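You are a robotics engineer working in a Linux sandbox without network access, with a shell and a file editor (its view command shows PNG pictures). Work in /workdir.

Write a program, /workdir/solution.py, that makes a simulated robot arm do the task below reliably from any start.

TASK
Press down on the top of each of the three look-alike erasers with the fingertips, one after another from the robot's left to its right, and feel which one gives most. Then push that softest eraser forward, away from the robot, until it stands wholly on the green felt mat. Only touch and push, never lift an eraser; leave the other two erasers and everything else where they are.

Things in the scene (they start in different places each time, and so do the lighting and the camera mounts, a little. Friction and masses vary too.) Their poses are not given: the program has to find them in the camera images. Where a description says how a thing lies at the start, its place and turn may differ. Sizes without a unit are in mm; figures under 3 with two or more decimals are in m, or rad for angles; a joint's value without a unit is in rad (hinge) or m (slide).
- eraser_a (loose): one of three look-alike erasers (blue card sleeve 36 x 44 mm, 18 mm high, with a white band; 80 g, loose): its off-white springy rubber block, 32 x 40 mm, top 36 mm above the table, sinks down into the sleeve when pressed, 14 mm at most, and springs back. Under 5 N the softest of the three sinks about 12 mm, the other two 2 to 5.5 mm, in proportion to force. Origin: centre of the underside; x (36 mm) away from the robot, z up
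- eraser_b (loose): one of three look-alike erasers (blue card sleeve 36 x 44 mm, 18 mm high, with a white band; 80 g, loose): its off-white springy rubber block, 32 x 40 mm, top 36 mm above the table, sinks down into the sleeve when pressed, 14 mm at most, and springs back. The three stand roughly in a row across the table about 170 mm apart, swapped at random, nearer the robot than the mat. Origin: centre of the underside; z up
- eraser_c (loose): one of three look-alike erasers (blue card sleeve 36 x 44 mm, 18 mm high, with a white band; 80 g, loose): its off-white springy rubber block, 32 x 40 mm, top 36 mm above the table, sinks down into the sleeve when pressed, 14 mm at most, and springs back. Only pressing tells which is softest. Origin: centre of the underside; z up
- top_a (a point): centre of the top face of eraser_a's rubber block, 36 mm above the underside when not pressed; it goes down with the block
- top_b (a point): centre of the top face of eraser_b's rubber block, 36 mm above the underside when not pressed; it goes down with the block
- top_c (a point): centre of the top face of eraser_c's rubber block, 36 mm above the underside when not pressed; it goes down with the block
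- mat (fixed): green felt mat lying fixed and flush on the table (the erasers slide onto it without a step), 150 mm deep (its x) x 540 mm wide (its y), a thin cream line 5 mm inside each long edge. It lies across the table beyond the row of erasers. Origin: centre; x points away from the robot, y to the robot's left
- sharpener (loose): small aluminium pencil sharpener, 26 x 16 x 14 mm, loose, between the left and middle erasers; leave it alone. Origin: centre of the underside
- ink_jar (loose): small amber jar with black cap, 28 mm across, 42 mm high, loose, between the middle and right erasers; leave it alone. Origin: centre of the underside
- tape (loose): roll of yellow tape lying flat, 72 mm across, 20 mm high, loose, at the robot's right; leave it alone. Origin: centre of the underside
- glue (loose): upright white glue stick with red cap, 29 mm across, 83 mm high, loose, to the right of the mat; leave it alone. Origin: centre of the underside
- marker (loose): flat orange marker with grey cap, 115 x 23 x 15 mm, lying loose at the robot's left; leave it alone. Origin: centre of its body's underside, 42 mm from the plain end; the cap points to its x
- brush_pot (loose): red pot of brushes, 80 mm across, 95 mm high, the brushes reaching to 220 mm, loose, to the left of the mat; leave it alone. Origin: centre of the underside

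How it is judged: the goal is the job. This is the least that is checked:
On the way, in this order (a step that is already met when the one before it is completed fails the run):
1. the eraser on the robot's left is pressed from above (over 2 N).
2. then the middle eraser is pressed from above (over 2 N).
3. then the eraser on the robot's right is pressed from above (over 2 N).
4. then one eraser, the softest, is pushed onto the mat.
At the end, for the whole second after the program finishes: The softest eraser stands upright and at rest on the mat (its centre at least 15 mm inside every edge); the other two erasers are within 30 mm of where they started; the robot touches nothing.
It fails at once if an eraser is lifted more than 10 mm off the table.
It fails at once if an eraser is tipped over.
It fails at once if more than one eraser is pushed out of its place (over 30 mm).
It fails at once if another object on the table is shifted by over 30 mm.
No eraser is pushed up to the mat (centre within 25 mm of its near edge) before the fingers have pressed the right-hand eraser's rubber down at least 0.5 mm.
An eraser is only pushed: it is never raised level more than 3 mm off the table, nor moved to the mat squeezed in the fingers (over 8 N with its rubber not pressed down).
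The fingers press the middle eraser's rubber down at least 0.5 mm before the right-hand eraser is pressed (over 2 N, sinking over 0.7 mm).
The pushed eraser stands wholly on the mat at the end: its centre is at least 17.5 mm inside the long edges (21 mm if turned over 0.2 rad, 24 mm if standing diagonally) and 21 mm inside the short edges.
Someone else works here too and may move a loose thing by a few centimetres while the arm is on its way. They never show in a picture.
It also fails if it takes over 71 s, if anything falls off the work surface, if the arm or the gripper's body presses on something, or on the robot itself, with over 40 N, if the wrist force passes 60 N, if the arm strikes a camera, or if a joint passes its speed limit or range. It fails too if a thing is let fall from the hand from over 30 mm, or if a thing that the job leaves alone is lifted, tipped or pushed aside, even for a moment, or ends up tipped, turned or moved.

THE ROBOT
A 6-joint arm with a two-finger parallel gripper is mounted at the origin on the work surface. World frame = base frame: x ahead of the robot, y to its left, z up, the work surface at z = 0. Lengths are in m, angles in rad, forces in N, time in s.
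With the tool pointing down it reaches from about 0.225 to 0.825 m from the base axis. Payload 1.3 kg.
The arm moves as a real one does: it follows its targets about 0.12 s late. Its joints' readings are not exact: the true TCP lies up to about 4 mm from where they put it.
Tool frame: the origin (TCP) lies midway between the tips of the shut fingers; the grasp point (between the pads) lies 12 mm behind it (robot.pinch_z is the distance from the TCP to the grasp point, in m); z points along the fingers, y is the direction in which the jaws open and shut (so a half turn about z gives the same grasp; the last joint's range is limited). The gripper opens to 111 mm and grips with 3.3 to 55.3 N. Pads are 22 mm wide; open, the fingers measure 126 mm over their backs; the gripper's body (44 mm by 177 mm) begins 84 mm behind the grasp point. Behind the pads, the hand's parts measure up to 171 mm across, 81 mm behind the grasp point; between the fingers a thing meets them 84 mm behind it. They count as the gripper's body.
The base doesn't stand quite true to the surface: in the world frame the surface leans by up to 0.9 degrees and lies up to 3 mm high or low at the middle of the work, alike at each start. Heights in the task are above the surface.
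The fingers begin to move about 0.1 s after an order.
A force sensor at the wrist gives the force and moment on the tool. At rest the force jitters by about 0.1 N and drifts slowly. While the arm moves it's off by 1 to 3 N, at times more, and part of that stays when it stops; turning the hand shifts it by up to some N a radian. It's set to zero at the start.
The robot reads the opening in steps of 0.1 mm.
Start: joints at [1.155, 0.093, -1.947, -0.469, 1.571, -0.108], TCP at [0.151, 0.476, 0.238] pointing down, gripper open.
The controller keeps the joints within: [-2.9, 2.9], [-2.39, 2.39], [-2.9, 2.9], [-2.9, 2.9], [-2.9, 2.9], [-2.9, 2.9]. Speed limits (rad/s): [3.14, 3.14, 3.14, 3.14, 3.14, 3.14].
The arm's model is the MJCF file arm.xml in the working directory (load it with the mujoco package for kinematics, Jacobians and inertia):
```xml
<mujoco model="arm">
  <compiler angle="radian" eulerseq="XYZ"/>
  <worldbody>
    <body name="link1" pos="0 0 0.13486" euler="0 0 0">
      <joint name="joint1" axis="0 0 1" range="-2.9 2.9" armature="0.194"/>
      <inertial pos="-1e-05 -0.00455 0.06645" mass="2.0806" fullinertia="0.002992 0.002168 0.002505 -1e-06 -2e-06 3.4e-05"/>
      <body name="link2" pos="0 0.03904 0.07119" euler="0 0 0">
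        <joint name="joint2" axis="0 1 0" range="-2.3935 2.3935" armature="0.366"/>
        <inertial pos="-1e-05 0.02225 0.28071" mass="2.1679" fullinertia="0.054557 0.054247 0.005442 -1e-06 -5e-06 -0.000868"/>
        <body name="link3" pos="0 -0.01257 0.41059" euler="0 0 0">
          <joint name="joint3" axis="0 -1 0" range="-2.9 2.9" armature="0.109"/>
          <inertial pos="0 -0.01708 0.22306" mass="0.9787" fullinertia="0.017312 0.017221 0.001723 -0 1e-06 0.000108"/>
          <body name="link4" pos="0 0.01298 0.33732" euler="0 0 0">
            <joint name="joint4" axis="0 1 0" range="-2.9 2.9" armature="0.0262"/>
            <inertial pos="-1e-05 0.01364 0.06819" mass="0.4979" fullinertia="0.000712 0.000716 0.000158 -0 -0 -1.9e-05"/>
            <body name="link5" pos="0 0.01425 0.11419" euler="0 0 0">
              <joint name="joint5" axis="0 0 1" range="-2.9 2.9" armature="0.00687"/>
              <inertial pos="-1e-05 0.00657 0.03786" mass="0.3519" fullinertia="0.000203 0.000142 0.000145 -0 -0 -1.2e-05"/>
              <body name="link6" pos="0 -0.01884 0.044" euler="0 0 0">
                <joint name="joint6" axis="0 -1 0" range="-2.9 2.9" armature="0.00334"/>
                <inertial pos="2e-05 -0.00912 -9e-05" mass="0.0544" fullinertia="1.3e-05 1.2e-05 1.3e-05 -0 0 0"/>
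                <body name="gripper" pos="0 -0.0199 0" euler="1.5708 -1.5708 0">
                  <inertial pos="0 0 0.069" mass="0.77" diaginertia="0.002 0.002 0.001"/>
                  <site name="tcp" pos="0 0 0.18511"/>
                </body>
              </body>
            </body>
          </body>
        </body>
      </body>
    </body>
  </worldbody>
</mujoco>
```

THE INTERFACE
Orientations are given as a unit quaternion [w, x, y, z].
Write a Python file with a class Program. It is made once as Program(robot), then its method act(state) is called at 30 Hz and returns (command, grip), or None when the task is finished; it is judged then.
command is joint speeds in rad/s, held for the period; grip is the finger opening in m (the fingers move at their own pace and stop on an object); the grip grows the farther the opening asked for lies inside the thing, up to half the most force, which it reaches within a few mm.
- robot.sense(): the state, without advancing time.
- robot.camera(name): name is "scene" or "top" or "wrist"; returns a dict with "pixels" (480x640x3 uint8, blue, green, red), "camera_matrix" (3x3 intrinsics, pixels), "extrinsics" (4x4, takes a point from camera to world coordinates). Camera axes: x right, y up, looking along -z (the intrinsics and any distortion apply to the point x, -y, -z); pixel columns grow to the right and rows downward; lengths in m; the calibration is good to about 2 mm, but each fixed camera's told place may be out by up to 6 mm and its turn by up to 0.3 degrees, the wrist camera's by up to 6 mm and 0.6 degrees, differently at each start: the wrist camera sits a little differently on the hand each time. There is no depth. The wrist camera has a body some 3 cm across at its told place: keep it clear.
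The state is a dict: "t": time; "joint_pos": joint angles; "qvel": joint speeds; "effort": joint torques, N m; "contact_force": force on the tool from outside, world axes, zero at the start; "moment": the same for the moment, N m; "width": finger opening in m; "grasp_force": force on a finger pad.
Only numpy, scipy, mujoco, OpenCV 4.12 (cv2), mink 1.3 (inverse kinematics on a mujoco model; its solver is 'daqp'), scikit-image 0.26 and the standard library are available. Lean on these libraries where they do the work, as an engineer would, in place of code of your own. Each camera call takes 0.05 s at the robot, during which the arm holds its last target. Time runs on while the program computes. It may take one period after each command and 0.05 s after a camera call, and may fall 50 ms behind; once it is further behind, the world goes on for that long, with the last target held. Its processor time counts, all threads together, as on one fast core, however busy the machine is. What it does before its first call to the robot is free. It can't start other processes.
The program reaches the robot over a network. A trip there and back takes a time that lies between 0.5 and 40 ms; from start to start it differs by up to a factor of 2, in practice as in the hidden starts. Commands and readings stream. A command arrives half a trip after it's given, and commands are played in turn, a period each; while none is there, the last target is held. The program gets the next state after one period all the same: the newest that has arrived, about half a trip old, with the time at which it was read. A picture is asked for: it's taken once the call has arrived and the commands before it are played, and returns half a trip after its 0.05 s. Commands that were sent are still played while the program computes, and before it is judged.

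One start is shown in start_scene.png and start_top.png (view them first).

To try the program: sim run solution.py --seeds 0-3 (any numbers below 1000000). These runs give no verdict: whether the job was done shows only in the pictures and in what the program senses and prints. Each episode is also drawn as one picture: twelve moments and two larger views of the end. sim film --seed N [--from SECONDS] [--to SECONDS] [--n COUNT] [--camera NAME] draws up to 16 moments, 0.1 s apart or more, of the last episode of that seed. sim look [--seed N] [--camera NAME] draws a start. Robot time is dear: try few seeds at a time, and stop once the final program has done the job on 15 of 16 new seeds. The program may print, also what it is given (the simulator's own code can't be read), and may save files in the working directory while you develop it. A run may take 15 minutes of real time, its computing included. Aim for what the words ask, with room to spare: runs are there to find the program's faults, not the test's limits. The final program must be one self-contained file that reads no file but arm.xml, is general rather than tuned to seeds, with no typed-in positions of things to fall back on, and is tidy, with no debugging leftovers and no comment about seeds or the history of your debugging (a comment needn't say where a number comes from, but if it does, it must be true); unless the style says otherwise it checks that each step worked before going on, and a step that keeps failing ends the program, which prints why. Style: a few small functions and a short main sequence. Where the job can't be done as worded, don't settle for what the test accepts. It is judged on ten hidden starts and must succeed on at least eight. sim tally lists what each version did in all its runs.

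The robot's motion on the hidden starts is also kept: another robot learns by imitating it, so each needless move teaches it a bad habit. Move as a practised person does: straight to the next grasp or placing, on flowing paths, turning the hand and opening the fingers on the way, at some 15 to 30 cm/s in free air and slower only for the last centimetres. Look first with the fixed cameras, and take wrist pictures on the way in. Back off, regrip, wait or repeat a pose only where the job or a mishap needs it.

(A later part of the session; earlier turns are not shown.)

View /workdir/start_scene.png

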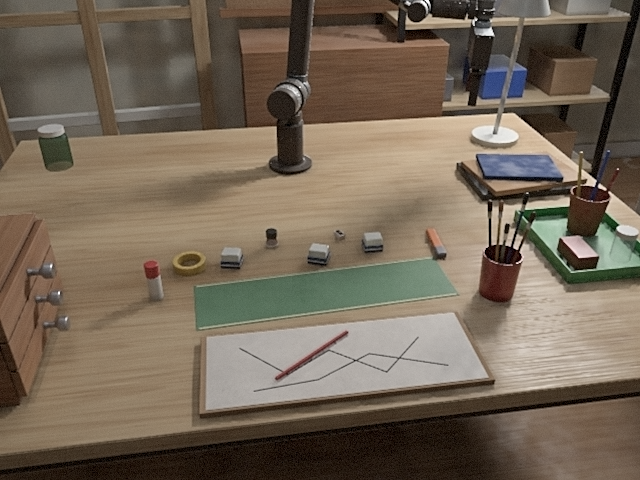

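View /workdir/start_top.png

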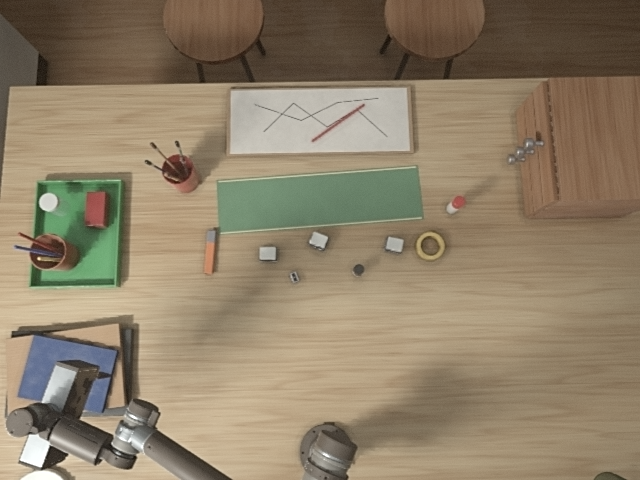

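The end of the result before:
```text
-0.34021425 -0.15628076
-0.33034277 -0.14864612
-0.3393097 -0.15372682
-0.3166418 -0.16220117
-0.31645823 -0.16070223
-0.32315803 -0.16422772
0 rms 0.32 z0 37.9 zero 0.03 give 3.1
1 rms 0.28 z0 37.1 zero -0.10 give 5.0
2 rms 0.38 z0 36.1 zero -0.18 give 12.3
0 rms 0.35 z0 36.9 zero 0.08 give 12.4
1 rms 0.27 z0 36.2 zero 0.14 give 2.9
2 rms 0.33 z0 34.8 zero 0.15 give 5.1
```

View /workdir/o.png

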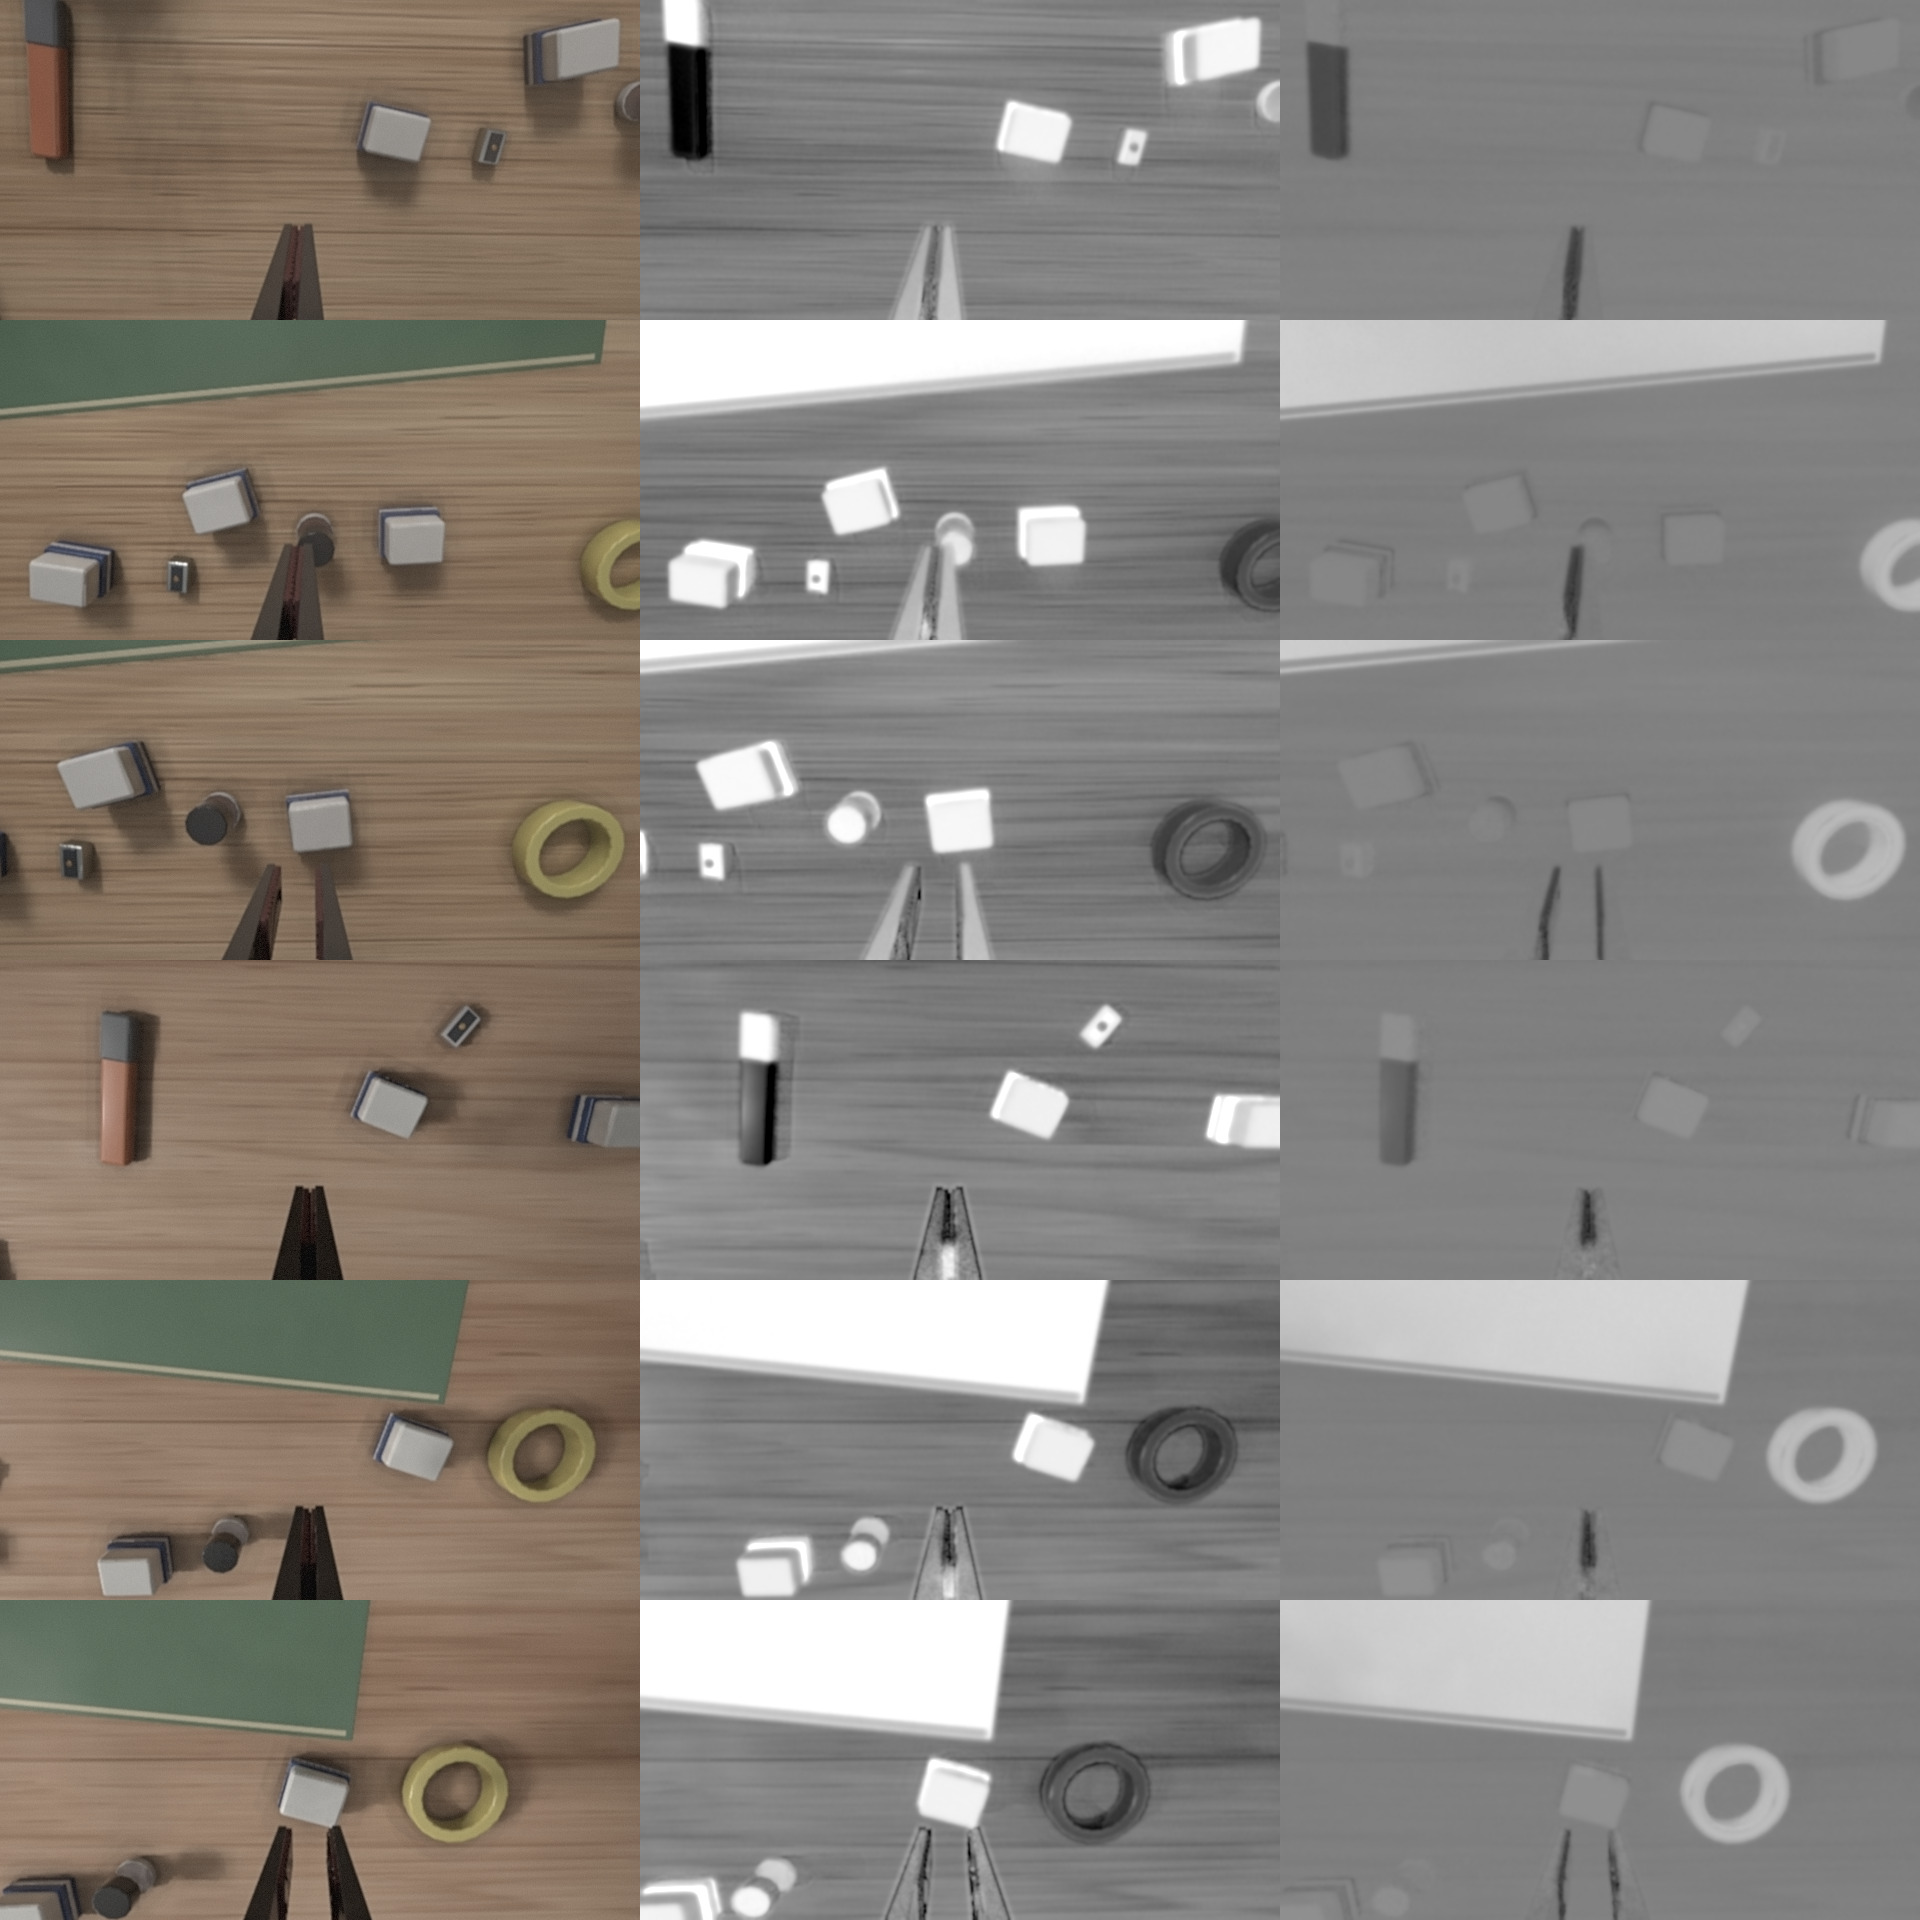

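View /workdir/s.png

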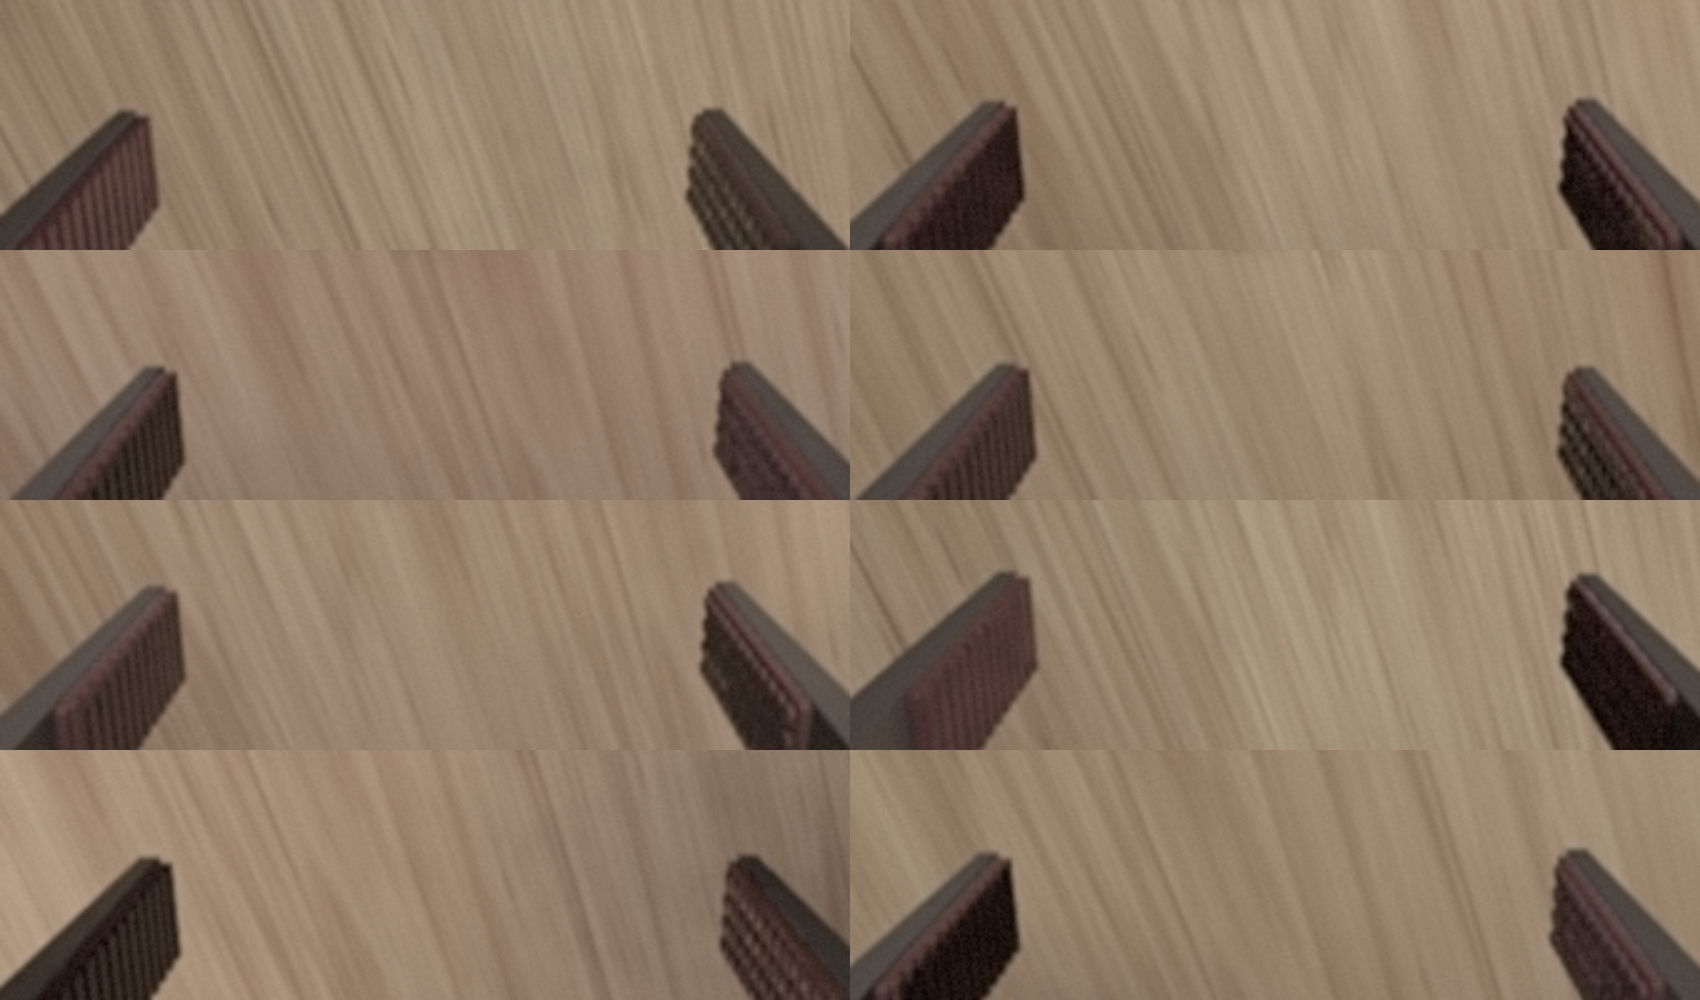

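```bash
cd /workdir; cat > solution.py <<'E'
"""Press three erasers from left to right, then push the softest onto the mat.

The top camera gives the layout and a wrist picture on the way in gives each eraser's exact
pose. Softness is the slope of wrist force against fingertip height. The push runs along the
lane to the mat that best clears the other things.

A flat pose is (x, y, yaw); a hand pose is (x, y, z, yaw, pitch, roll), with all three angles
zero when the fingers point down and the wrist camera is on the side away from the robot.
Motions are generators that yield one command per control period.
"""
from itertools import product

import cv2
import mink
import mujoco
import numpy as np
from scipy.interpolate import CubicHermiteSpline
from scipy.ndimage import map_coordinates
from scipy.spatial.transform import Rotation

cv2.setNumThreads(1)

DT = 1 / 30
START_JOINTS = np.array([1.155, 0.093, -1.947, -0.469, 1.571, -0.108])
DOWN = Rotation.from_euler("x", np.pi)
TRIES = 3

CORNERS = np.array([[1, 1], [1, -1], [-1, -1], [-1, 1]])
MAT_HALF = np.array([0.075, 0.270])
SLEEVE_HALF, SLEEVE_Z = np.array([0.018, 0.022]), 0.018
RUBBER_HALF, TOP_Z = np.array([0.016, 0.020]), 0.036
PAD_HALF = 0.011
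CELL = 0.002                    # cell size of the maps of the table

LOOK_Z, HOVER_Z = 0.090, 0.052  # fingertip heights: for wrist pictures; just clear of the row
FREE_SPEED, LOOK_SPEED, PUSH_SPEED, PRESS_SPEED = 0.28, 0.13, 0.12, 0.03
PRESS_FORCE, BUMP_FORCE = 4.0, 9.0
PUSH_OPENING = 0.022            # two fingertips apart keep the eraser square to the hand
PUSH_Z = 0.010                  # low on the sleeve, so that the eraser cannot tip
PUSH_GAP = 0.013                # between fingers and eraser as the hand comes down
PUSH_DEPTH = 0.062              # of the eraser's centre past the mat's near edge


class Failure(Exception):
    """The job cannot go on; the message says why."""


# ---------------------------------------------------------------- geometry

def unit(yaw):
    return np.stack([np.cos(yaw), np.sin(yaw)], axis=-1)


def to_world(pose, points):
    """Points given in the frame of a flat pose (or of each of many), in the world."""
    ahead, left = unit(pose[..., 2:]), unit(pose[..., 2:] + np.pi / 2)
    return pose[..., None, :2] + points[:, :1] * ahead + points[:, 1:] * left


def mat_margins(mat, points):
    """How far points lie inside the mat's near edge, far edge and nearer short edge."""
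    x, y = (points - mat[:2]) @ unit(mat[2]), (points - mat[:2]) @ unit(mat[2] + np.pi / 2)
    return MAT_HALF[0] + x, MAT_HALF[0] - x, MAT_HALF[1] - np.abs(y)


def at_height(points, z):
    return np.insert(points, 2, z, axis=-1)


def grid(centre, half, cell=CELL):
    """World xy of the cells of a map: rows run along x and columns along y."""
    xs, ys = (c + cell * np.arange(-round(h / cell), round(h / cell) + 1)
              for c, h in zip(centre, half))
    return np.dstack(np.meshgrid(xs, ys, indexing="ij"))


def fill_hull(shape, points):
    """Mask of the convex hull of (column, row) points."""
    hull = cv2.convexHull(np.round(points * 16).astype(np.int32))
    return cv2.fillConvexPoly(np.zeros(shape, np.uint8), hull, 255, cv2.LINE_8, 4) > 0


# ---------------------------------------------------------------- vision

def project(view, points):
    pose = view["extrinsics"]
    rays = (points - pose[:3, 3]) @ (pose[:3, :3] * [1, -1, -1] @ view["camera_matrix"].T)
    return (rays[..., :2] / rays[..., 2:]).astype(np.float32)


def tints(view, cells, z):
    """Maps, on the plane at height z, of how much bluer and greener than wood the picture is.

    They are logarithms of colour ratios, which shadows leave alone; zero outside the picture.
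    """
    def ratios(pixels):
        b, g, r = cv2.split(np.log(pixels.astype(np.float32) + 4))
        return b - r, g - r - 0.4 * (b - r)

    blue, green = ratios(view["pixels"][::8, ::8])
    wood = (blue < -0.18) & (np.abs(green) < 0.1)
    wood_blue, wood_green = np.median(blue[wood]), np.median(green[wood])
    pixels = cv2.remap(cv2.blur(view["pixels"], (3, 3)), project(view, at_height(cells, z)),
                       None, cv2.INTER_LINEAR)
    blue, green = ratios(pixels)
    seen = pixels.any(axis=2)
    return (blue - wood_blue) * seen, (green - wood_green) * seen


def eraser_points(pose):
    """Corners of an eraser's sleeve and of its top."""
    sleeve, rubber = to_world(pose, CORNERS * SLEEVE_HALF), to_world(pose, CORNERS * RUBBER_HALF)
    return np.vstack([at_height(sleeve, 0), at_height(sleeve, SLEEVE_Z), at_height(rubber, TOP_Z)])


def match_eraser(view, cells, yaws):
    """How well an eraser's outline fits (1 at best), for each yaw and cell."""
    cell = cells[1, 0, 0] - cells[0, 0, 0]
    centre, eye = cells.mean(axis=(0, 1)), view["extrinsics"][:3, 3]
    reach = round(0.044 / cell)
    blue, green = tints(view, grid(centre, cells[-1, -1] - centre + reach * cell, cell), TOP_Z)
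    grey = np.clip(np.minimum(blue / 0.24, (0.18 - green) / 0.1), 0, 1).astype(np.float32)
    scores = []
    for yaw in yaws:
        rays = eraser_points(np.r_[centre, yaw]) - eye
        outline = (eye + rays * (TOP_Z - eye[2]) / rays[:, 2:])[:, :2] - centre
        shape = fill_hull((2 * reach + 1,) * 2, outline[:, ::-1] / cell + reach).astype(np.float32)
        kernel = shape - cv2.GaussianBlur(shape, (0, 0), 0.004 / cell)
        scores.append(cv2.matchTemplate(grey, kernel / (kernel * shape).sum(), cv2.TM_CCORR))
    return np.array(scores)


def refine_eraser(view, guess):
    """Pose of the eraser a few mm from guess, or None if what stands there is not one."""
    cells, yaws = grid(guess, (0.008, 0.008), 0.001), np.linspace(-0.8, 0.8, 33)
    scores = match_eraser(view, cells, yaws)
    yaw, row, col = np.unravel_index(scores.argmax(), scores.shape)
    return np.r_[cells[row, col], yaws[yaw]] if scores.max() > 0.55 else None


def locate_eraser(view, guess, others):
    """Pose of the eraser that was last known at guess, or None if it is not to be seen."""
    cells = grid(guess[:2], (0.08, 0.08))
    scores = match_eraser(view, cells, (-0.5, 0, 0.5)).max(axis=0)
    scores -= 2 * np.linalg.norm(cells - guess[:2], axis=2)
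    for other in others:
        scores[np.linalg.norm(cells - other[:2], axis=2) < 0.035] = -1
    return refine_eraser(view, cells.reshape(-1, 2)[scores.argmax()])


def find_mat(view):
    cells = grid((0.55, 0), (0.33, 0.48), 2 * CELL)
    blue, green = tints(view, cells, 0)
    felt = cv2.morphologyEx(np.uint8((green > 0.06) & (blue > 0.05)), cv2.MORPH_CLOSE, None)
    for contour in cv2.findContours(felt, cv2.RETR_EXTERNAL, cv2.CHAIN_APPROX_SIMPLE)[0]:
        centre, size, angle = cv2.minAreaRect(np.float32(cells[contour[:, 0, 1], contour[:, 0, 0]]))
        if np.allclose(sorted(size), 2 * MAT_HALF, atol=0.025):
            return np.r_[centre, np.radians((angle + 45) % 90 - 45)]
    raise Failure("the mat is not to be seen")


def find_erasers(view, mat):
    """Poses of the three erasers on the near side of the mat, from left to right."""
    cells = grid(mat[:2] - [0.19, 0], (0.15, 0.32))
    scores = match_eraser(view, cells, [0])[0]
    scores[mat_margins(mat, cells)[0] > 0] = -1
    erasers = []
    for _ in range(3):
        peak = cells.reshape(-1, 2)[scores.argmax()]
        if scores.max() < 0.4:
            raise Failure(f"only {len(erasers)} of the three erasers can be seen")
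        scores[np.linalg.norm(cells - peak, axis=2) < 0.04] = -1
        erasers.append(np.r_[peak, 0])
    return np.array(sorted(erasers, key=lambda pose: -pose[1]))


def find_brush_pot(view, mat):
    """Centre of the reddest pot-sized patch to the left of the mat."""
    cells = grid(mat[:2] + [0, MAT_HALF[1] + 0.12], (0.17, 0.15), 2 * CELL)
    red = cv2.blur(np.clip(-tints(view, cells, 0.07)[1], 0, 0.12), (19, 19),
                   borderType=cv2.BORDER_CONSTANT)
    return cells[red > 0.9 * red.max()].mean(axis=0)


def calibrate_wrist(view, tool, opening):
    """The wrist camera's pose on the hand, shifted so that the open fingertips line up."""
    mount = np.linalg.inv(tool) @ view["extrinsics"]
    tips = np.array([[0.0095, side * (opening / 2 + 0.004), 0] for side in (-1, 1)])
    grey = cv2.blur(cv2.cvtColor(view["pixels"], cv2.COLOR_BGR2GRAY), (3, 3))
    errors = []
    for expected in project(dict(view, extrinsics=mount), tips):
        left, top = np.int32(expected) - 30
        patch = grey[top:top + 60, left:left + 60]
        labels = cv2.connectedComponents(np.uint8(patch < 0.7 * np.percentile(patch, 70)))[1]
        rows, cols = np.nonzero(labels == np.bincount(labels[labels > 0], minlength=1).argmax())
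        errors.append([left + cols[rows < rows.min() + 3].mean(), top + rows.min()] - expected)
    if np.linalg.norm(errors[0] - errors[1]) > 15:
        raise Failure("the fingertips are not where they should be in the wrist picture")
    depth = (mount[:3, 3] - tips.mean(axis=0)) @ mount[:3, 2]
    shift = np.mean(errors, axis=0) * depth / view["camera_matrix"][0, 0]
    mount[:3, 3] += mount[:3, :2] @ (shift * [-1, 1])
    return mount


def things(view, cells):
    """Mask of the cells that show neither wood nor mat."""
    blue, green = tints(view, cells, 0.007)
    felt = cv2.dilate(np.uint8((green > 0.11) & (blue > 0.05)), None, iterations=3) > 0
    return ((blue > 0.13) | (np.abs(green) > 0.08)) & ~felt


def free_space(wrist, top, eraser, cells):
    """Map of the distance to the nearest thing other than this eraser.

    The top picture fills in what lies outside the wrist picture.
    """
    shape = wrist["pixels"].shape[:2]
    hand = fill_hull(shape, wrist["fingers"])
    own = fill_hull(shape, project(wrist, eraser_points(eraser)))
    ignore = cv2.dilate(np.uint8(hand | own), np.ones((11, 11), np.uint8))
    pixels = project(wrist, at_height(cells, 0.007))
    in_frame = np.all((pixels > 0) & (pixels < [shape[1] - 1, wrist["fingers"][:, 1].max()]), axis=2)
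    near = things(wrist, cells) & (cv2.remap(ignore, pixels, None, cv2.INTER_NEAREST) == 0)
    blocked = np.uint8(np.where(in_frame, near, things(top, cells)))
    blocked = cv2.morphologyEx(blocked, cv2.MORPH_OPEN, None)
    return CELL * (cv2.distanceTransform(1 - blocked, cv2.DIST_L2, 5).clip(0, 50) - 0.5)


# ---------------------------------------------------------------- push planning

def candidate_lanes(eraser):
    """Paths of the eraser's pose, in 5 mm steps, with two bends gentle enough to push along.

    The hand may start a little askew, since the two fingertips square the eraser up.
    Returns the paths and a cost for each that favours pushing squarely and straight ahead.
    """
    bends = np.linspace(-0.45, 0.45, 9)
    turns = np.array(list(product(np.linspace(-0.24, 0.24, 5), bends, bends)))
    along = np.arange(0, 0.28, 0.005)
    ramps = np.clip([np.ones_like(along), along / 0.055, (along - 0.055) / 0.06], 0, 1)
    yaw = eraser[2] + turns @ (ramps ** 2 * (3 - 2 * ramps))
    start = eraser[:2] + SLEEVE_HALF[0] / 2 * (unit(yaw[:, :1]) - unit(eraser[2]))
    xy = start + 0.005 * (np.cumsum(unit(yaw), axis=1) - unit(yaw[:, :1]))
    return np.dstack([xy, yaw]), turns ** 2 @ [4, 0.5, 0.5] + 2 * np.mean(yaw[:, :25] ** 2, axis=1)


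def plan_push(scene, index):
    """Flat poses of the hand, from behind the eraser until it is well on the mat."""
    eraser = scene.erasers[index]
    cells = grid(eraser[:2] + [0.06, 0], (0.15, 0.14))
    space = free_space(scene.views[index], scene.top, eraser, cells)
    lanes, cost = candidate_lanes(eraser)
    behind = SLEEVE_HALF[0] + PAD_HALF
    landing = lanes[:, :1].copy()
    skew = np.abs(landing[..., 2:] - eraser[2])
    landing[..., :2] -= (PUSH_GAP + 0.025 * skew) * unit(landing[..., 2])
    lanes = np.hstack([landing, lanes])

    depth, _, side = mat_margins(scene.mat, lanes[..., :2])
    ends = np.maximum(np.argmax(depth >= PUSH_DEPTH, axis=1), 3)
    used = np.arange(lanes.shape[1]) <= ends[:, None]
    # Discs of 13 mm radius cover the eraser and the fingers; two larger ones, the ends of the
    # gripper's body, which must keep out of the brushes.
    discs = to_world(lanes, np.vstack([CORNERS * [0.008, 0.011], [[-behind, 0.008], [-behind, -0.008]]]))
    room = map_coordinates(space, np.moveaxis((discs - cells[0, 0]) / CELL, -1, 0), order=0,
                           mode="nearest").min(axis=2) - 0.013
    body = to_world(lanes, np.array([[-behind, 0.066], [-behind, -0.066]]))
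    brush_room = np.linalg.norm(body - scene.pot, axis=3).min(axis=2) - 0.093
    cost += np.sum(used * (np.exp(-room / 0.005) + np.exp(-brush_room / 0.01)), axis=1)
    cost += np.exp((0.045 - side[np.arange(len(ends)), ends]) / 0.006)
    cost[depth[:, -1] < PUSH_DEPTH] = np.inf

    best = cost.argmin()
    if np.isinf(cost[best]) or room[best, used[best]].min() < -0.005:
        return None
    lane = lanes[best, used[best]]
    return np.c_[lane[:, :2] - behind * unit(lane[:, 2]), lane[:, 2]]


class Scene:
    """Where things are, as last seen."""

    def __init__(self, top):
        self.top = top
        self.mat = find_mat(top)
        self.pot = find_brush_pot(top, self.mat)
        self.erasers = find_erasers(top, self.mat)
        self.first_seen = self.erasers.copy()
        self.views = {}

    def update(self, index, view):
        """Find one eraser again in a wrist picture; tells whether that worked."""
        pose = locate_eraser(view, self.erasers[index], np.delete(self.erasers, index, axis=0))
        if pose is not None:
            self.erasers[index], self.views[index] = pose, view
        return pose is not None

    def align_top(self):
        """Take out the top camera's error, which the wrist pictures of the erasers reveal."""
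        error = np.median(self.erasers - self.first_seen, axis=0)[:2].clip(-0.015, 0.015)
        self.mat[:2] += error
        self.pot += error
        self.top["extrinsics"][:2, 3] += error

    def on_mat(self, index):
        corners = to_world(self.erasers[index], CORNERS * SLEEVE_HALF)
        return np.min(mat_margins(self.mat, corners)) > 0.005


# ---------------------------------------------------------------- arm

def timed_curve(start, start_rate, end, end_rate, speed, acceleration):
    """The quickest cubic within the limits, one sample a period. Angles follow the first three."""
    scale = np.where(np.arange(len(start)) < 3, 1, 0.1)
    for steps in range(max(3, int(np.linalg.norm((end - start) * scale) / speed / DT)), 300):
        times = np.arange(steps + 1) * DT
        curve = CubicHermiteSpline(times[[0, -1]], [start, end], [start_rate, end_rate])
        peaks = [np.linalg.norm(curve(times, order) * scale, axis=1).max() for order in (1, 2)]
        if peaks[0] <= speed and peaks[1] <= acceleration:
            break
    return curve(times[1:])


class Arm:
    """Turns hand poses into joint speeds and keeps the newest readings."""

    def __init__(self, robot):
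        self.robot = robot
        model = mujoco.MjModel.from_xml_path("arm.xml")
        self.target = mink.Configuration(model, START_JOINTS)
        self.measured = mink.Configuration(model)
        self.task = mink.FrameTask("tcp", "site", position_cost=1.0, orientation_cost=0.3)
        self.limits = [mink.ConfigurationLimit(model),
                       mink.VelocityLimit(model, {f"joint{i}": 1.2 for i in range(1, 7)})]
        tool = self.target.get_transform_frame_to_world("tcp", "site")
        turn = Rotation.from_matrix(tool.rotation().as_matrix()) * DOWN.inv()
        self.pose, self.rate = np.r_[tool.translation(), turn.as_euler("ZYX")], np.zeros(6)
        self.opening = 0.0
        self.forces = []

    def sense(self, state):
        self.width = state["width"]
        self.forces.append(np.array(state["contact_force"]))
        self.measured.update(np.array(state["joint_pos"]))
        self.tool = self.measured.get_transform_frame_to_world("tcp", "site").as_matrix()

    def force(self, samples=3):
        return np.median(self.forces[-samples:], axis=0)

    def calibrate(self):
        view = self.robot.camera("wrist")
        self.mount = calibrate_wrist(view, self.tool, self.width)
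        self.correction = np.linalg.inv(view["extrinsics"]) @ self.tool @ self.mount

    def look(self):
        """A calibrated wrist picture, with the outline of the fingers in it."""
        view = dict(self.robot.camera("wrist"))
        view["extrinsics"] = view["extrinsics"] @ self.correction
        half = max(self.width, self.opening) / 2
        fingers = np.vstack([at_height(CORNERS * [PAD_HALF, half + 0.008], 0),
                             at_height(CORNERS * [PAD_HALF, half + 0.014], -0.075)])
        view["fingers"] = project(dict(view, extrinsics=self.mount), fingers)
        return view

    def step(self, pose):
        """The command that takes the arm's target to this hand pose in one period."""
        self.rate, self.pose = (pose - self.pose) / DT, pose
        turn = mink.SO3.from_matrix((Rotation.from_euler("ZYX", pose[3:]) * DOWN).as_matrix())
        self.task.set_target(mink.SE3.from_rotation_and_translation(turn, pose[:3]))
        speeds = mink.solve_ik(self.target, [self.task], DT, "daqp", 1e-6, limits=self.limits)
        self.target.integrate_inplace(speeds, DT)
        return speeds, self.opening

    def curve_to(self, xy, z, yaw, velocity=(0, 0, 0), acceleration=0.9):
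        """Hand poses that flow on from the present motion and arrive with this velocity."""
        return timed_curve(self.pose, self.rate, np.r_[xy, z, yaw, 0, 0], np.r_[velocity, 0, 0, 0],
                           FREE_SPEED, acceleration)

    def glide(self, *args, **kwargs):
        for pose in self.curve_to(*args, **kwargs):
            yield self.step(pose)

    def rise(self, speed=0.0):
        """Straight up to clear the row."""
        if self.pose[2] < HOVER_Z - 0.003:
            yield from self.glide(self.pose[:2], HOVER_Z, self.pose[3], (0, 0, speed), 0.5)

    def guarded(self, poses):
        """Follow the poses; returns False as soon as the fingers bump into something."""
        zero = self.force(10)
        for pose in poses:
            if np.linalg.norm(self.force(2) - zero) > BUMP_FORCE:
                self.rate = np.zeros(6)
                return False
            yield self.step(pose)
        return True


# ---------------------------------------------------------------- steps

def sight(arm, scene, index, goal):
    """Travel towards the flat pose goal and find the eraser again on the way in."""
    yield from arm.rise(0.12)
    back = arm.pose[:2] - goal[:2]
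    if abs(back[1]) > 0.06:     # from the side, the fingers do not hide the eraser
        back *= 0.05 / abs(back[1])
        spot = goal[:2] + [np.clip(back[0], -0.04, 0.03), back[1]]
        velocity = np.r_[LOOK_SPEED * -back / np.linalg.norm(back), -0.03]
        yield from arm.glide(spot, LOOK_Z, goal[2], velocity)
    else:
        spot = scene.erasers[index, :2] - 0.033 * unit(goal[2])
        yield from arm.glide(spot, LOOK_Z - 0.015, goal[2], np.r_[-0.04 * unit(goal[2]), 0])
    if not scene.update(index, arm.look()):
        yield from search(arm, scene, index)


def search(arm, scene, index):
    """Look for a lost eraser from higher up and farther back."""
    for back in (0.05, 0.10):
        yield from arm.glide(scene.erasers[index, :2] - [back, 0], LOOK_Z + back / 2, 0)
        if scene.update(index, arm.look()):
            return
    raise Failure(f"eraser {index + 1} from the left is not to be seen any more")


def fit_spring(heights, forces):
    """Height of first touch and the give under 5 N, from a flat-then-linear force curve."""
    fits = []
    for touch in np.arange(heights.min() + 0.0005, heights.max(), 0.0003):
        terms = np.c_[np.ones_like(heights), np.maximum(touch - heights, 0)]
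        line = np.linalg.lstsq(terms, forces, rcond=None)[0]
        fits.append((np.sum((terms @ line - forces) ** 2), touch, 5 / line[1]))
    return min(fits)[1:]


def press(arm, xy):
    """Press down at xy; returns (height of touch, give), or None if no rubber was felt."""
    yield from arm.glide(xy, HOVER_Z, 0, (0, 0, -PRESS_SPEED))
    heights, forces, held = [], [], 0
    while held < 6:
        heights.append(arm.tool[2, 3])
        forces.append(arm.forces[-1][2])
        load = arm.force()[2] - np.median(forces[:10])
        if heights[-1] < TOP_Z - (0.010 if load < 1.5 else 0.022):
            return None
        firm = load > (0.7 if held else 1) * PRESS_FORCE
        held += firm
        speed = 0 if firm else PRESS_SPEED * np.clip(1.15 - load / 6, 0.4, 1)
        yield arm.step(arm.pose - [0, 0, speed * DT, 0, 0, 0])
    touch, give = fit_spring(np.array(heights[3:]), np.array(forces[3:]))
    return (touch, give) if abs(touch - TOP_Z) < 0.01 and 0.001 < give < 0.02 else None


def feel(arm, scene, index):
    """Press one eraser; returns the height of its top and its give under 5 N."""
    for _ in range(TRIES):
        yield from sight(arm, scene, index, scene.erasers[index] * [1, 1, 0])
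        felt = yield from press(arm, scene.erasers[index, :2])
        if felt:
            print(f"eraser {index + 1} from the left gives {felt[1] * 1000:.1f} mm under 5 N")
            return felt
        print(f"the press on eraser {index + 1} from the left met no rubber")
    raise Failure(f"eraser {index + 1} from the left could not be pressed")


def find_softest(arm, scene):
    """Returns the softest eraser's index and the height of the table under it."""
    for _ in range(2):
        felt = []
        for index in range(3):
            felt.append((yield from feel(arm, scene, index)))
        touch, give = np.transpose(felt)
        if give.max() > 1.4 * np.median(give):
            return give.argmax(), touch[give.argmax()] - TOP_Z
    raise Failure("no eraser is clearly softer than the others")


def push(arm, lane, z):
    """Come down at the start of the lane, push along it and draw back."""
    along = np.r_[0, np.cumsum(np.linalg.norm(np.diff(lane[:, :2], axis=0), axis=1))]
    stations = timed_curve(np.zeros(1), [0.03], along[-1:], [0], PUSH_SPEED, 0.3)[:, 0]
    x, y, yaw = (np.interp(stations, along, column) for column in lane.T)
    stroke = np.c_[x, y, np.full_like(x, z), yaw, np.zeros((len(x), 2))]
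    ahead = unit(lane[0, 2])
    yield from arm.glide(lane[0, :2] - 0.002 * ahead, HOVER_Z, lane[0, 2], (0, 0, -0.09))
    descent = arm.curve_to(lane[0, :2], z, lane[0, 2], np.r_[0.03 * ahead, 0], 0.3)
    if (yield from arm.guarded(np.vstack([descent, stroke]))):
        back = -unit(lane[-1, 2])
        yield from arm.glide(lane[-1, :2] + 0.01 * back, z + 0.012, lane[-1, 2],
                             np.r_[0.03 * back, 0.1], 0.6)
        yield from arm.glide(lane[-1, :2] + 0.018 * back, LOOK_Z - 0.01, lane[-1, 2])
    else:
        print("the fingers bumped into something")
        yield from arm.rise()


def push_onto_mat(arm, scene, index, table_z):
    for _ in range(TRIES):
        yield from arm.rise(0.12)
        arm.opening = PUSH_OPENING
        lane = plan_push(scene, index)
        yield from sight(arm, scene, index, scene.erasers[index] if lane is None else lane[0])
        lane = plan_push(scene, index)
        if lane is None:
            print("no clear lane to the mat")
            continue
        yield from push(arm, lane, table_z + PUSH_Z)
        if arm.pose[2] > HOVER_Z:
            scene.erasers[index, :2] = arm.pose[:2] + 0.047 * unit(arm.pose[3])
        if not scene.update(index, arm.look()):
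            yield from search(arm, scene, index)
        if scene.on_mat(index):
            return
        print("the eraser is not on the mat yet")
    raise Failure("the softest eraser could not be pushed onto the mat")


def job(arm):
    try:
        arm.calibrate()
        scene = Scene(arm.robot.camera("top"))
        softest, table_z = yield from find_softest(arm, scene)
        scene.align_top()
        yield from push_onto_mat(arm, scene, softest, table_z)
        print(f"done: eraser {softest + 1} from the left, the softest, stands on the mat")
    except Failure as failure:
        print(f"stopped: {failure}")
        yield from arm.rise()


class Program:
    def __init__(self, robot):
        self.arm = Arm(robot)
        self.commands = job(self.arm)

    def act(self, state):
        self.arm.sense(state)
        return next(self.commands, None)
E
cat > off.py <<'E'
import pickle,glob,time,numpy as np,cv2
from solution import *
np.set_printoptions(precision=4,suppress=True,linewidth=160)
class R:
    def camera(s,n): return s.d[n]
r=R();out=[]
for f in sorted(glob.glob('data/cap*')):
    r.d=pickle.load(open(f,'rb'));a=Arm(r);a.sense(r.d['state']);t=time.process_time();a.calibrate();t1=time.process_time();s=Scene(r.d['top']);t2=time.process_time()
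    print(a.correction[:3,3]*1e3,s.mat,s.pot,s.erasers[:,:2].ravel(),'%.3f %.3f'%(t1-t,t2-t1))
    cells=grid(s.mat[:2]-[.19,0],(.15,.32));sc=match_eraser(s.top,cells,[0])[0];pk=[]
    for _ in range(5):
        p=cells.reshape(-1,2)[sc.argmax()];pk.append(sc.max());sc[np.linalg.norm(cells-p,axis=2)<.04]=-1
    print('   ',np.array(pk))
    im=r.d['top']['pixels'].copy()
    cv2.polylines(im,[np.int32(project(s.top,at_height(to_world(s.mat,CORNERS*MAT_HALF),0)))],True,(0,0,255))
    cv2.circle(im,tuple(np.int32(project(s.top,np.r_[s.pot,.07]))),17,(255,255,0))
    for e in s.erasers:cv2.circle(im,tuple(np.int32(project(s.top,np.r_[e[:2],.036]))),2,(0,0,255))
    th=things(s.top,grid((.55,0),(.2,.4)))[::-1,::-1]
    out.append(np.hstack([im[120:321,100:500],np.dstack([th*255]*3).astype('u1')]))
cv2.imwrite('o.png',np.vstack([np.hstack(out[i:i+2]) for i in range(0,8,2)]))
E
python off.py
```

View /workdir/o.png

```text
Traceback (most recent call last):
  File "/workdir/off.py", line 8, in <module>
    r.d=pickle.load(open(f,'rb'));a=Arm(r);a.sense(r.d['state']);t=time.process_time();a.calibrate();t1=time.process_time();s=Scene(r.d['top']);t2=time.process_time()
                                                                                                                              ~~~~~^^^^^^^^^^^^
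  File "/workdir/solution.py", line 287, in __init__
    self.erasers = find_erasers(top, self.mat)
                   ~~~~~~~~~~~~^^^^^^^^^^^^^^^
  File "/workdir/solution.py", line 171, in find_erasers
    raise Failure(f"only {len(erasers)} of the three erasers can be seen")
solution.Failure: only 2 of the three erasers can be seen
```

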